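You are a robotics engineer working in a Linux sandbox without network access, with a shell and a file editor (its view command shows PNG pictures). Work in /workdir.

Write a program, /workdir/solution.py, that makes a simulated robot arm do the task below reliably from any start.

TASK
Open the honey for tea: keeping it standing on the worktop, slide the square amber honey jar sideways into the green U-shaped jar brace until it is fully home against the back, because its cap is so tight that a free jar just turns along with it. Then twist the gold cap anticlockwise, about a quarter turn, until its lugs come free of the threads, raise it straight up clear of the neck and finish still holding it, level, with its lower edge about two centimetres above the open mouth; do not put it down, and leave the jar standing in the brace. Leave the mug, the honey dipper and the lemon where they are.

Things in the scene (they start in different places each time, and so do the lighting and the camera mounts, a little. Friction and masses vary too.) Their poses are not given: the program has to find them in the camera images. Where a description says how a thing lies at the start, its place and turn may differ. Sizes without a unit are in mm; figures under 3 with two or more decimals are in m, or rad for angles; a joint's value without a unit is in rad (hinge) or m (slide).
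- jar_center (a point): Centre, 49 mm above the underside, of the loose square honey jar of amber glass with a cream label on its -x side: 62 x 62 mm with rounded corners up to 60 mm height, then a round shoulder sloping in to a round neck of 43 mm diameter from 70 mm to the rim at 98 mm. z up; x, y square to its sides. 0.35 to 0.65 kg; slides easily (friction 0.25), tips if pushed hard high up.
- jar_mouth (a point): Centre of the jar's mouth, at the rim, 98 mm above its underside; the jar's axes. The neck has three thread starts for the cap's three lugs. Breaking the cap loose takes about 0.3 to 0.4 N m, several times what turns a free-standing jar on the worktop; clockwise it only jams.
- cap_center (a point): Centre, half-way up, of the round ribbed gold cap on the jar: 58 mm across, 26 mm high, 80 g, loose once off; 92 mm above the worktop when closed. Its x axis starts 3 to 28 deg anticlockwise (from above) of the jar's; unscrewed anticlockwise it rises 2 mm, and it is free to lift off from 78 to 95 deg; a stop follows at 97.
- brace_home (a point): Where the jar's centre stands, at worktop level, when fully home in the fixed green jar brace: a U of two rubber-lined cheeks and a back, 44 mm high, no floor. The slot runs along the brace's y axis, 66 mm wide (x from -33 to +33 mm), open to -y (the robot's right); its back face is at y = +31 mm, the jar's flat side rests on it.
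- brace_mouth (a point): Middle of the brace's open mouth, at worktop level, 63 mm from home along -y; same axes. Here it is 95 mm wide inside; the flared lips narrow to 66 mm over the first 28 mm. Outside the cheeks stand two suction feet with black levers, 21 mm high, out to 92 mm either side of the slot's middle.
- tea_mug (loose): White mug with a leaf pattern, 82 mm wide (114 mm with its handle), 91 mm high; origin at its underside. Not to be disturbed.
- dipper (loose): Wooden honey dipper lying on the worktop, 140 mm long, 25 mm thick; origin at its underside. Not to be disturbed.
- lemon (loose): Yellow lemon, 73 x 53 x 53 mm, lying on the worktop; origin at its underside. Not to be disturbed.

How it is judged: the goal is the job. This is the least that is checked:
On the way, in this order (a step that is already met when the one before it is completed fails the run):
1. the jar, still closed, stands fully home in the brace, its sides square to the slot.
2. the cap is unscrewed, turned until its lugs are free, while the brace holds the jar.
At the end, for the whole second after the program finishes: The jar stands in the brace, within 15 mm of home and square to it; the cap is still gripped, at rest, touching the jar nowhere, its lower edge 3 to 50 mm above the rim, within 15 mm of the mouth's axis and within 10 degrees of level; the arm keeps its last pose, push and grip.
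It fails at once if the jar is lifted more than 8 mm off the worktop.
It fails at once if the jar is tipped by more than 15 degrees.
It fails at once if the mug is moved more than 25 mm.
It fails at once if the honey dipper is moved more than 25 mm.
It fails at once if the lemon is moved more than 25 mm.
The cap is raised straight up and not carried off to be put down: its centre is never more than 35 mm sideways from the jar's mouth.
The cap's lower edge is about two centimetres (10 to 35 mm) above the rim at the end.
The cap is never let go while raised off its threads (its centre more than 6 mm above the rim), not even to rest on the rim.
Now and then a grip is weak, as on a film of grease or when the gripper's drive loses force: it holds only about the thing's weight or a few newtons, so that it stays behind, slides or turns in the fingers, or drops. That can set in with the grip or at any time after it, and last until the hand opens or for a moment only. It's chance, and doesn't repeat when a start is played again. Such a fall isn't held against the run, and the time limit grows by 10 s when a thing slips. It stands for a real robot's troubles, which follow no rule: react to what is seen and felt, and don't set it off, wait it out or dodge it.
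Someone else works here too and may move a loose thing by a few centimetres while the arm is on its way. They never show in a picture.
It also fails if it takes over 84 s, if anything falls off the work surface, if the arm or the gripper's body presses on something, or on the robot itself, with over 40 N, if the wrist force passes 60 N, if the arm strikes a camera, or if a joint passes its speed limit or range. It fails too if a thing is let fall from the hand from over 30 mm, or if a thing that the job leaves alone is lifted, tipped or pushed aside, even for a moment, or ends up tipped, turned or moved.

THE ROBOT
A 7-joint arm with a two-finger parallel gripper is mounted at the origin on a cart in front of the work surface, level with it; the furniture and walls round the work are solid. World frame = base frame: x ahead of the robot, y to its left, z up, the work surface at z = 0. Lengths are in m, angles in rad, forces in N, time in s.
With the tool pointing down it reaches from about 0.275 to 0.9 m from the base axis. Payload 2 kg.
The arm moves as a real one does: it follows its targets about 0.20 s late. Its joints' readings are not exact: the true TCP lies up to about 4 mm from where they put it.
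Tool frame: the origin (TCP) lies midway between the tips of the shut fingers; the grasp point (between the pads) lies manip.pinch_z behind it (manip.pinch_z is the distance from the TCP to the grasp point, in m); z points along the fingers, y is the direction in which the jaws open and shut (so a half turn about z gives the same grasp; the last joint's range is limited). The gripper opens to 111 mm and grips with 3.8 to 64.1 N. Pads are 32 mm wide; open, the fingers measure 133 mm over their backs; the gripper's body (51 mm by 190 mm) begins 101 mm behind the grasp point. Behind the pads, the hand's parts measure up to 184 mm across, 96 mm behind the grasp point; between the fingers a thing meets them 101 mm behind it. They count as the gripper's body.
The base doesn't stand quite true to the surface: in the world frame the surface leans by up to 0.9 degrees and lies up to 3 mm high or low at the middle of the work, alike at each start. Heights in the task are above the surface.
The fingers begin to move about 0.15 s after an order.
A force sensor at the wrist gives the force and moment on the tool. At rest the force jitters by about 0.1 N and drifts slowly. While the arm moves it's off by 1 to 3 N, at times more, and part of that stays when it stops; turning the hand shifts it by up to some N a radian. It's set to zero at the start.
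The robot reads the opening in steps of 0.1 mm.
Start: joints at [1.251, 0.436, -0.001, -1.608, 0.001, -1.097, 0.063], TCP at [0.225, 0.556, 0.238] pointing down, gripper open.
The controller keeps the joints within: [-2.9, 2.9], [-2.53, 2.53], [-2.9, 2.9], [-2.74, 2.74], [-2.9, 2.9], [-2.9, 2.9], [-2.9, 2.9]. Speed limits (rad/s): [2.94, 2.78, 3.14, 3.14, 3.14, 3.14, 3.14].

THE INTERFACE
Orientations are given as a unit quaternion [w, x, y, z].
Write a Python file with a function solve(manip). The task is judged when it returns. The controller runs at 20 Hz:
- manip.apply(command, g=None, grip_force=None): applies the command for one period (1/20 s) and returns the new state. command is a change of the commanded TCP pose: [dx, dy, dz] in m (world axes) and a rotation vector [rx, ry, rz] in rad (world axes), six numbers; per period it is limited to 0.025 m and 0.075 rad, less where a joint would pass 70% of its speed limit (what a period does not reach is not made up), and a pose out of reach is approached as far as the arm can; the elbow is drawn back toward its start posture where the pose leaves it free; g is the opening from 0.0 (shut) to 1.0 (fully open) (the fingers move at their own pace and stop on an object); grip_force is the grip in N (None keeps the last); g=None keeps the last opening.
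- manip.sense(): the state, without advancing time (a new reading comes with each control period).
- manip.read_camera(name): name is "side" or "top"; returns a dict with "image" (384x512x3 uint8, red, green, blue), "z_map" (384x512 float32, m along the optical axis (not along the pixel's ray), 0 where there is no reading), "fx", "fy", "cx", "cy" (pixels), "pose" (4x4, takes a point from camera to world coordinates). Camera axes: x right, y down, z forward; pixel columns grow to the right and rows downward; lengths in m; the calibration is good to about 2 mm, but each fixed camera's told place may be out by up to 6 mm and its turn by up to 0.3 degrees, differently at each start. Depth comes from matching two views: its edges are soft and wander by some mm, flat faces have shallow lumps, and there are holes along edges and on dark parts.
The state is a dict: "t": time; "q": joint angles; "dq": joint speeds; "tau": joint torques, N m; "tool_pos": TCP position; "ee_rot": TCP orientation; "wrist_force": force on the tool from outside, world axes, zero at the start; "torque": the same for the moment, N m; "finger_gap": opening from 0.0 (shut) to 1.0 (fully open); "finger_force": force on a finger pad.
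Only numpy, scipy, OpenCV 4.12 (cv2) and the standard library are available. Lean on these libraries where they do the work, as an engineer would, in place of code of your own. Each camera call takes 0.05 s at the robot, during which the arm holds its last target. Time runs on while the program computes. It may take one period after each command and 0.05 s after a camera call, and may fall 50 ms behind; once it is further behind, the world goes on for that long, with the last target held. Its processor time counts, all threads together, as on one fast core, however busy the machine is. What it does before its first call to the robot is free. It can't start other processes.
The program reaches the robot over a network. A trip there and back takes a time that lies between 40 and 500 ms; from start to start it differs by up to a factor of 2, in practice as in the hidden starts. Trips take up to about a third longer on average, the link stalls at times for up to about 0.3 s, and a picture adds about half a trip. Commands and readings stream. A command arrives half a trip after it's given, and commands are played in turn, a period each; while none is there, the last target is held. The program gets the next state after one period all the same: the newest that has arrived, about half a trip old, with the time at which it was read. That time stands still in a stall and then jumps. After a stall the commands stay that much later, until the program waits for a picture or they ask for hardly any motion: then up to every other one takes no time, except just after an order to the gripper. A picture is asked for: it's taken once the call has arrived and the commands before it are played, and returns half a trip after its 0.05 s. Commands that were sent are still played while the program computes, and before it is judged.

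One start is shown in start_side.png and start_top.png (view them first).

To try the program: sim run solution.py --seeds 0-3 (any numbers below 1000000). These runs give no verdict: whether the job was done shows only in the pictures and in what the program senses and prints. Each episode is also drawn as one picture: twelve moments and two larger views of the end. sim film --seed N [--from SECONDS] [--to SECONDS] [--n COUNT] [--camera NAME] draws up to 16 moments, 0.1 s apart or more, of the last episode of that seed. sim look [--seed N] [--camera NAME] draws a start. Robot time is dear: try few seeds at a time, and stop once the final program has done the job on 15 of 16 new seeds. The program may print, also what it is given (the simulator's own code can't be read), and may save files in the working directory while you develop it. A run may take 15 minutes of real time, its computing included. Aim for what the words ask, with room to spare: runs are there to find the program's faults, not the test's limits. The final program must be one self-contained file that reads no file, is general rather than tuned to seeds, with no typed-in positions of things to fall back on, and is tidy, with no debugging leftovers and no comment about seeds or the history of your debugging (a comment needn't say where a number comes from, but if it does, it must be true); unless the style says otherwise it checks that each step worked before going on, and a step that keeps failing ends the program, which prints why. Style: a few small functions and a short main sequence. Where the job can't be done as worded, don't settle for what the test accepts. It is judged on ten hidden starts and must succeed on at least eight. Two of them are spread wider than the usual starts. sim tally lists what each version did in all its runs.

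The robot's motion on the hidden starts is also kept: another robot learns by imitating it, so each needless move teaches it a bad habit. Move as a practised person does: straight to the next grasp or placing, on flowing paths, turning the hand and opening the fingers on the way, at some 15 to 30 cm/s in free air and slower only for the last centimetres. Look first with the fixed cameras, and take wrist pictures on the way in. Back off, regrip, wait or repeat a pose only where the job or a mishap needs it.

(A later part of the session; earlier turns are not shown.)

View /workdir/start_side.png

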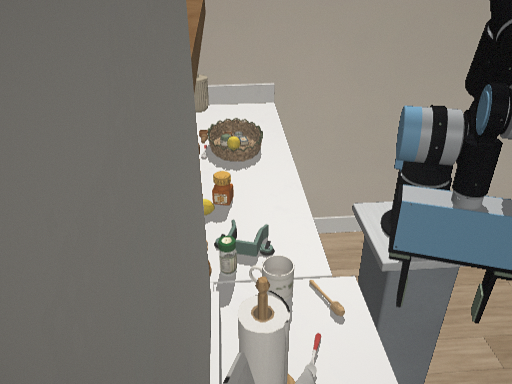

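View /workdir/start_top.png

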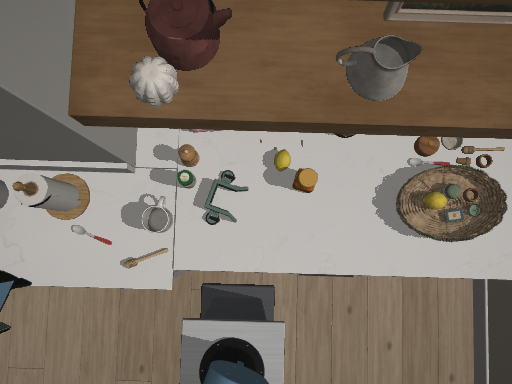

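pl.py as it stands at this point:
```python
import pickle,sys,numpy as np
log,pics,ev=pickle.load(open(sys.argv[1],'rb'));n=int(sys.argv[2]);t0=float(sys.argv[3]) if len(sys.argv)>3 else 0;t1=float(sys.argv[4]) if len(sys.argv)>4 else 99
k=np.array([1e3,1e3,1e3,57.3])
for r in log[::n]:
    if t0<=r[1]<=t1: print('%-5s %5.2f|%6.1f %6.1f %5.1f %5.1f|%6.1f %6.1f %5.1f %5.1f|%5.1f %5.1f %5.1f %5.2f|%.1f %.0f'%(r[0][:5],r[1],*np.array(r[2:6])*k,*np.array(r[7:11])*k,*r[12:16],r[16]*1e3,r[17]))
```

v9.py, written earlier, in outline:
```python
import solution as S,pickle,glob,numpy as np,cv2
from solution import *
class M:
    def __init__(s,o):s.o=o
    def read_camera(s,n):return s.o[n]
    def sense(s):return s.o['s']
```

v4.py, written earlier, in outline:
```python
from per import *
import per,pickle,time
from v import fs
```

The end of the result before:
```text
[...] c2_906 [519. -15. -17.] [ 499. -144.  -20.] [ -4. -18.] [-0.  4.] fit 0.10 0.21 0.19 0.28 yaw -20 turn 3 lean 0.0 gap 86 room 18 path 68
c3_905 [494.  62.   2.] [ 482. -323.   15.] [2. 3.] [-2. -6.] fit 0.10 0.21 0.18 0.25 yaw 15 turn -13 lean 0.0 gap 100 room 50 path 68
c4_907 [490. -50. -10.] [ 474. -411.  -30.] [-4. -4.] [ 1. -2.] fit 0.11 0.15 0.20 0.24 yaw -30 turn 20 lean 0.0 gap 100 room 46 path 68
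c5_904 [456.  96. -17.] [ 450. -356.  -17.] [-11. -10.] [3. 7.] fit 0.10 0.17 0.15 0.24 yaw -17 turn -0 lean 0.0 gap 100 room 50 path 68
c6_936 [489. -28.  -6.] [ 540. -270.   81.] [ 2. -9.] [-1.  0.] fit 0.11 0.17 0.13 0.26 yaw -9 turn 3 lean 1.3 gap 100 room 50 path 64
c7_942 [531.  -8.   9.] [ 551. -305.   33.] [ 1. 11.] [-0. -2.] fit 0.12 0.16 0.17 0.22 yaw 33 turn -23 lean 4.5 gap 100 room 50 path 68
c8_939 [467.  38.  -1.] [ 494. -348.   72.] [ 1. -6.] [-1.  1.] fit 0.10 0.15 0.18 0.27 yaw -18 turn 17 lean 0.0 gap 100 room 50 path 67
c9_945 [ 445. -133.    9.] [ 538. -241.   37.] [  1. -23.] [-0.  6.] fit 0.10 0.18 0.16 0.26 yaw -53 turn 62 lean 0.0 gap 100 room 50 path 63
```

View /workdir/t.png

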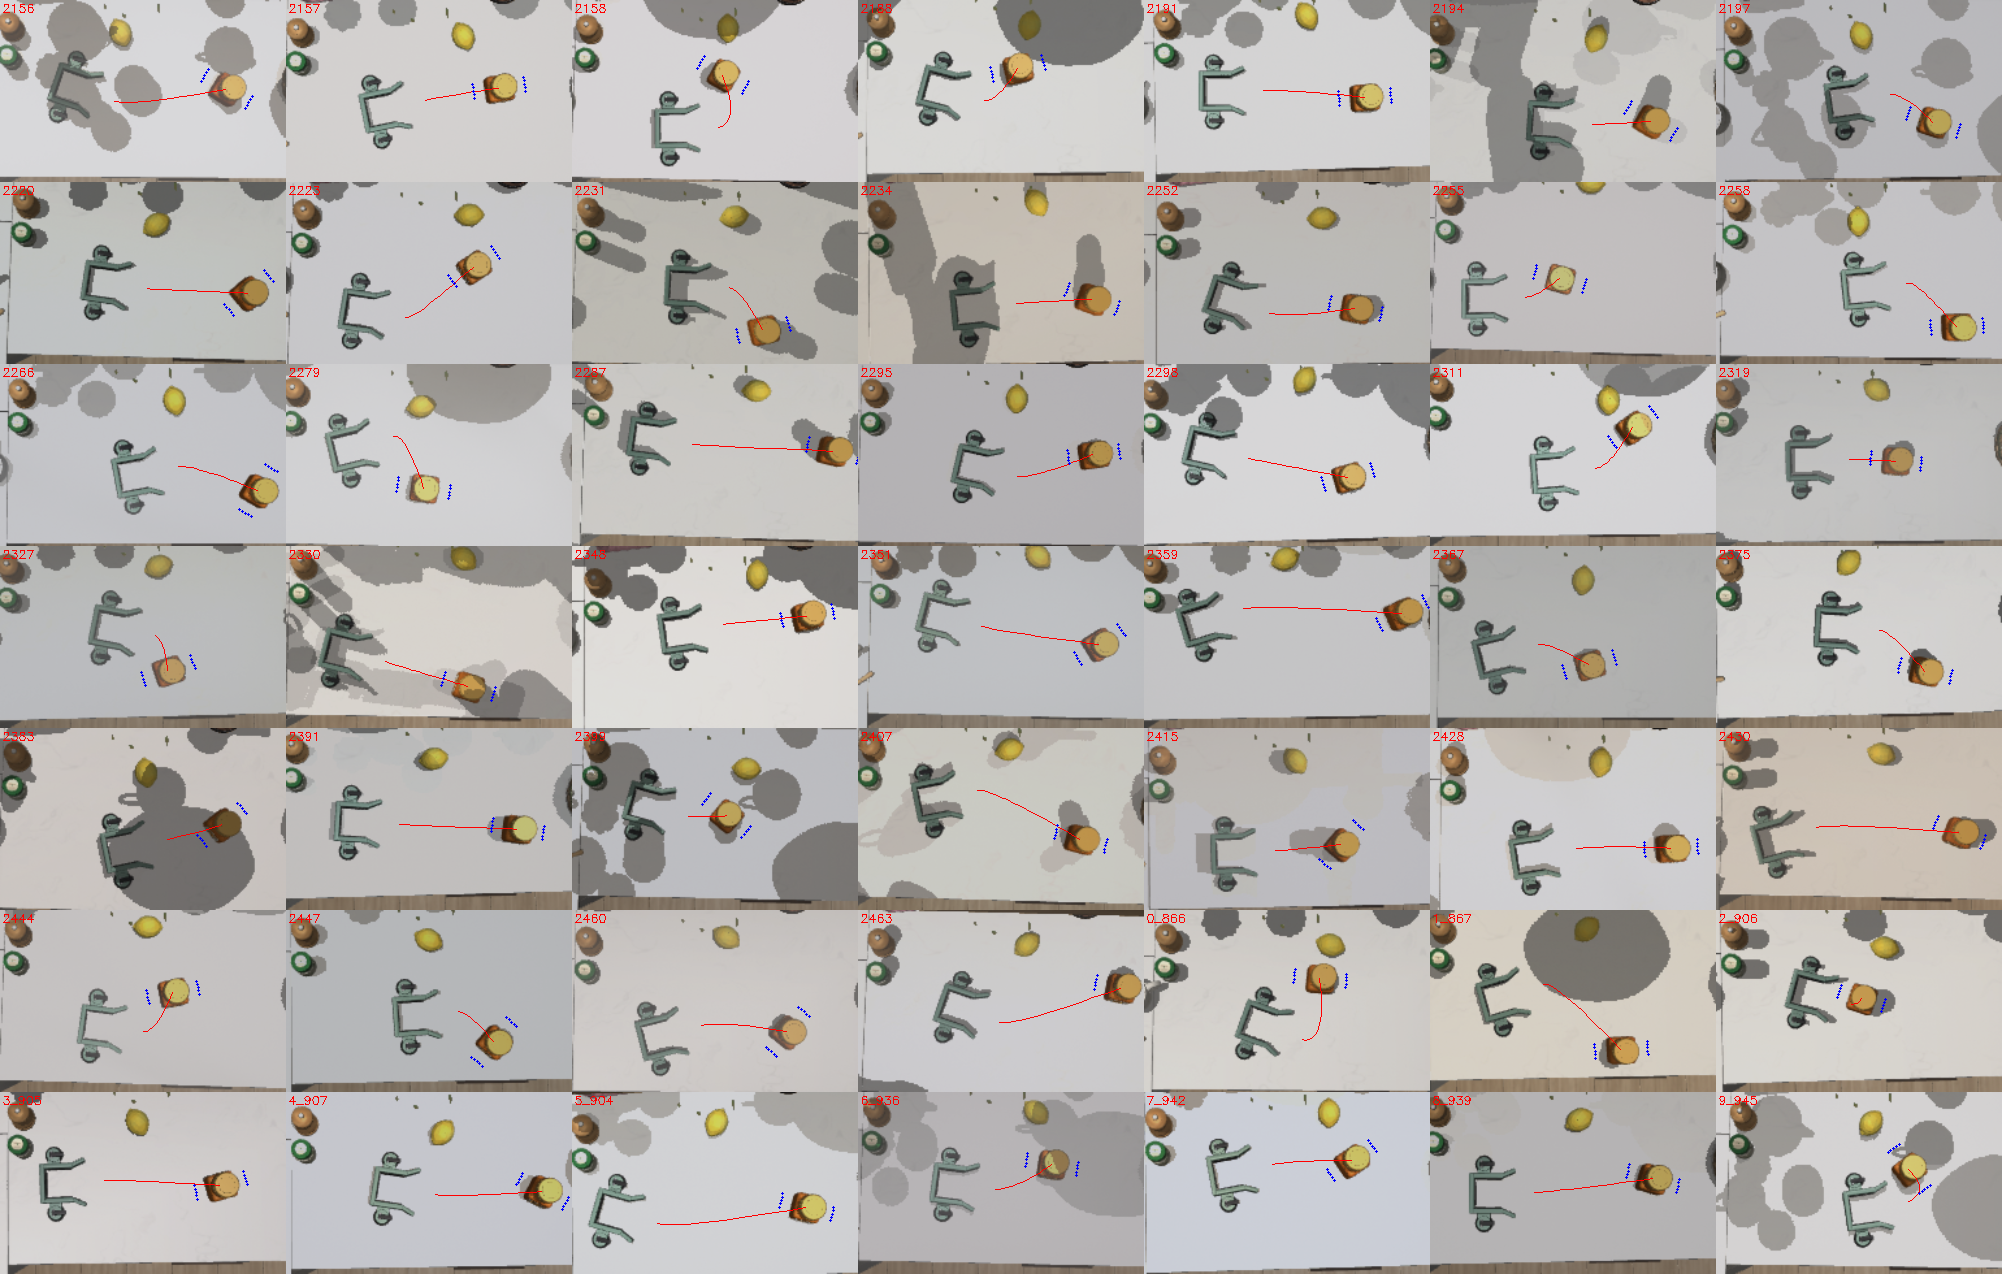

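```bash
cd /workdir; python pl.py L/r2085.pkl 1 9.2 13.9 | awk 'NR<32||NR%3==0'; cat > v10.py <<'E'
from v9 import *
from v4 import draw
R=[]
for f in('e/c2159.pkl','e/c2391.pkl'):
    d=pickle.load(open(f,'rb'));top=picture(M(d),'top');r,g,b=top['rgb']
    m=(g - r > 7) & (np.abs(top["points"][..., 2] - 0.025) < 0.045)
    print([int(x.sum()) for x in blobs(m,50)])
    R.append(np.hstack([d['top']['image'][100:300,100:400],np.dstack([np.uint8(np.clip((g-r)*10,0,255))[100:300,100:400]]*3),np.dstack([np.uint8(m*255)[100:300,100:400]]*3)]))
cv2.imwrite('t.png',cv2.resize(np.vstack(R),None,fx=2,fy=2,interpolation=0)[...,::-1])
E
python v10.py | tail -2
```

View /workdir/t.png

```text
slide  9.46| 525.1 -132.4  49.9 -18.3| 520.7 -144.8  50.2 -18.2| -0.6  -1.5  -3.0  0.01|61.8 40
slide  9.51| 525.5 -131.2  49.8 -18.3| 521.5 -142.6  50.3 -18.2| -0.6  -1.2  -2.9  0.03|61.8 40
slide  9.56| 525.9 -129.9  49.8 -18.3| 522.0 -141.0  50.3 -18.2| -0.5  -0.9  -3.8  0.02|61.8 40
slide  9.62| 526.4 -128.7  49.7 -18.3| 522.4 -139.8  50.3 -18.2| -0.4  -0.7  -4.8  0.02|61.8 40
slide  9.66| 526.8 -127.5  49.6 -18.3| 522.6 -139.1  50.3 -18.3| -0.4  -0.8  -5.2  0.02|61.8 40
slide  9.69| 527.2 -126.2  49.5 -18.3| 522.8 -138.6  50.3 -18.3| -0.4  -0.7  -5.2  0.02|61.8 40
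slide  9.77| 527.6 -125.0  49.4 -18.3| 523.3 -137.1  50.3 -18.3| -0.3  -0.5  -5.8  0.03|61.8 40
slide  9.81| 528.0 -123.7  49.3 -18.3| 523.6 -136.2  50.3 -18.3| -0.2  -0.3  -5.8  0.02|61.8 40
slide  9.85| 528.4 -122.5  49.3 -18.3| 524.0 -135.1  50.3 -18.3| -0.3  -0.6  -6.1 -0.01|61.8 40
slide  9.91| 528.8 -121.3  49.2 -18.3| 524.1 -134.8  50.4 -18.2| -2.3  -7.4  -7.0 -0.21|61.8 40
slide  9.96| 529.2 -120.0  49.0 -18.3| 524.2 -134.6  50.5 -18.2| -3.2 -10.9  -7.3 -0.30|61.8 40
slide 10.01| 529.6 -118.8  48.9 -18.3| 524.2 -134.5  50.6 -18.2| -4.0 -13.9  -7.2 -0.39|61.8 40
slide 10.03| 529.4 -119.8  48.8 -18.3| 524.2 -134.4  50.6 -18.1| -4.4 -15.4  -7.0 -0.44|61.8 40
slide 10.08| 528.7 -122.7  48.6 -18.3| 524.3 -134.2  50.6 -18.1| -5.3 -18.6  -6.4 -0.54|61.8 40
slide 10.15| 527.7 -126.6  48.4 -18.3| 524.4 -134.0  50.7 -18.1| -6.6 -22.7  -6.1 -0.68|61.8 40
slide 10.21| 526.8 -130.5  48.3 -18.3| 524.4 -133.8  50.7 -18.1| -7.7 -26.4  -5.8 -0.79|61.8 40
slide 10.26| 525.8 -134.4  48.1 -18.3| 524.5 -133.7  50.7 -18.0| -8.6 -29.4  -5.1 -0.88|61.8 40
slide 10.32| 524.9 -138.2  47.9 -18.3| 524.6 -133.5  50.8 -18.0| -9.7 -33.0  -4.9 -0.98|61.8 40
slide 10.37| 523.9 -142.1  47.8 -18.3| 524.6 -133.3  50.8 -18.0|-10.7 -36.1  -4.5 -1.08|61.9 40
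slide 10.42| 523.0 -146.0  47.6 -18.3| 524.7 -133.2  50.8 -17.9|-11.6 -38.8  -3.6 -1.17|61.9 40
slide 10.45| 522.0 -149.9  47.5 -18.3| 524.7 -133.1  50.9 -17.9|-11.9 -39.7  -3.5 -1.20|61.9 40
slide 10.49| 521.1 -153.8  47.3 -18.3| 524.8 -133.0  50.8 -17.9|-12.1 -40.4  -2.6 -1.23|61.9 40
slide 10.57| 520.3 -157.0  47.2 -18.3| 524.8 -133.1  50.7 -17.9|-11.1 -34.8  -1.2 -1.08|61.9 40
slide 10.61| 519.9 -158.6  47.2 -18.3| 524.8 -133.4  50.5 -17.9| -9.4 -26.4   1.2 -0.86|61.8 40
slide 10.67| 519.8 -158.9  47.2 -18.3| 524.8 -133.8  50.3 -17.9| -9.5 -14.0  11.8 -0.79|61.8 40
slide 10.71| 519.8 -158.9  47.2 -18.3| 524.7 -134.1  50.2 -18.0| -8.1  -6.0  13.4 -0.63|61.8 40
slide 10.77| 519.8 -158.9  47.2 -18.3| 524.6 -134.7  50.1 -18.1| -6.3   4.6  20.7 -0.27|61.8 40
slide 10.81| 519.8 -158.9  47.2 -18.3| 524.8 -135.5  50.1 -18.2| -3.7   7.7  25.3  0.11|61.8 40
slide 10.86| 519.8 -158.9  47.2 -18.3| 525.2 -137.5  50.2 -18.2| -2.0   7.3  21.0  0.10|61.8 40
slide 10.91| 519.8 -158.9  47.2 -18.3| 525.4 -140.5  50.2 -18.2| -0.7   7.4  20.3  0.08|61.8 40
slide 10.93| 519.8 -158.9  47.2 -18.3| 525.4 -142.4  50.2 -18.2| -0.4   7.0  19.5  0.08|61.8 40
slide 10.94| 519.8 -158.5  47.7 -18.3| 525.3 -143.0  50.2 -18.2| -0.3   6.9  19.8  0.08|61.8 40
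slide 11.18| 520.7 -154.6  49.0 -18.3| 523.4 -155.6  50.2 -18.3| -0.6   6.2  20.2  0.09|61.8 40
slide 11.37| 522.9 -146.8  50.0 -18.3| 523.3 -156.1  50.2 -18.2| -0.8   6.6  20.0  0.16|61.8 40
slide 11.48| 524.8 -140.7  50.8 -18.3| 523.3 -156.1  50.2 -18.2| -0.2   5.4  14.9  0.14|61.8 40
slide 11.67| 526.1 -136.8  51.0 -18.3| 523.0 -155.7  50.3 -18.3|  0.5  -1.7  -1.6 -0.01|61.8 40
slide 11.81| 527.3 -133.1  51.0 -18.3| 522.1 -150.7  50.2 -18.4| -0.7  -1.4  -3.4  0.00|61.8 40
slide 11.95| 528.5 -129.4  50.7 -18.3| 523.6 -142.7  50.4 -18.3|  0.1   0.4  -6.6  0.03|61.8 40
slide 12.12| 529.8 -125.7  50.4 -18.3| 525.2 -137.5  51.1 -18.2|  0.1   0.2  -6.6  0.03|61.8 40
slide 12.23| 531.0 -122.0  50.1 -18.3| 526.0 -134.9  51.3 -18.3|  0.1   0.1  -6.3  0.02|61.8 40
slide 12.41| 532.2 -118.3  49.7 -18.3| 527.5 -130.8  51.3 -18.3|  0.0   0.1  -6.3  0.02|61.8 40
slide 12.57| 533.4 -114.7  49.4 -18.3| 529.2 -126.9  51.3 -18.3|  0.0   0.2  -6.4  0.03|61.8 40
slide 12.68| 534.1 -112.4  49.1 -18.3| 530.2 -123.9  51.3 -18.3| -0.0   0.2  -6.9  0.04|61.8 40
slide 12.86| 534.3 -112.1  48.8 -18.3| 531.8 -119.6  51.2 -18.3| -0.0   0.1  -7.1  0.03|61.8 40
push_ 13.01| 534.3 -112.1  48.8 -18.3| 533.2 -116.0  50.9 -18.3|  0.0   0.2  -6.6  0.03|61.8 40
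push_ 13.16| 534.3 -112.1  48.8 -18.3| 534.0 -113.4  50.3 -18.2| -2.0  -2.1  -0.4  0.02|61.8 40
push_ 13.28| 534.3 -112.1  48.8 -18.3| 534.4 -112.8  50.3 -18.2| -2.4  -3.2   1.6  0.03|61.8 40
push_ 13.47| 534.3 -112.1  48.8 -18.3| 535.7 -111.2  50.0 -18.2| -0.1   0.2  -0.1  0.02|71.0 0
push_ 13.60| 533.9 -111.9  52.3 -18.3| 535.9 -110.9  49.9 -18.2|  0.0  -0.0   0.0 -0.00|72.0 0
push_ 13.76| 532.7 -111.2  63.7 -18.3| 535.0 -111.4  49.5 -18.2| -0.0  -0.1  -0.2  0.00|72.0 0
push_ 13.88| 533.4 -107.1  68.9 -18.3| 534.6 -111.5  49.2 -18.3| -0.0  -0.0  -0.2  0.00|72.0 0
[210, 103]
[569, 559, 541, 139, 100, 93, 76, 57]
```

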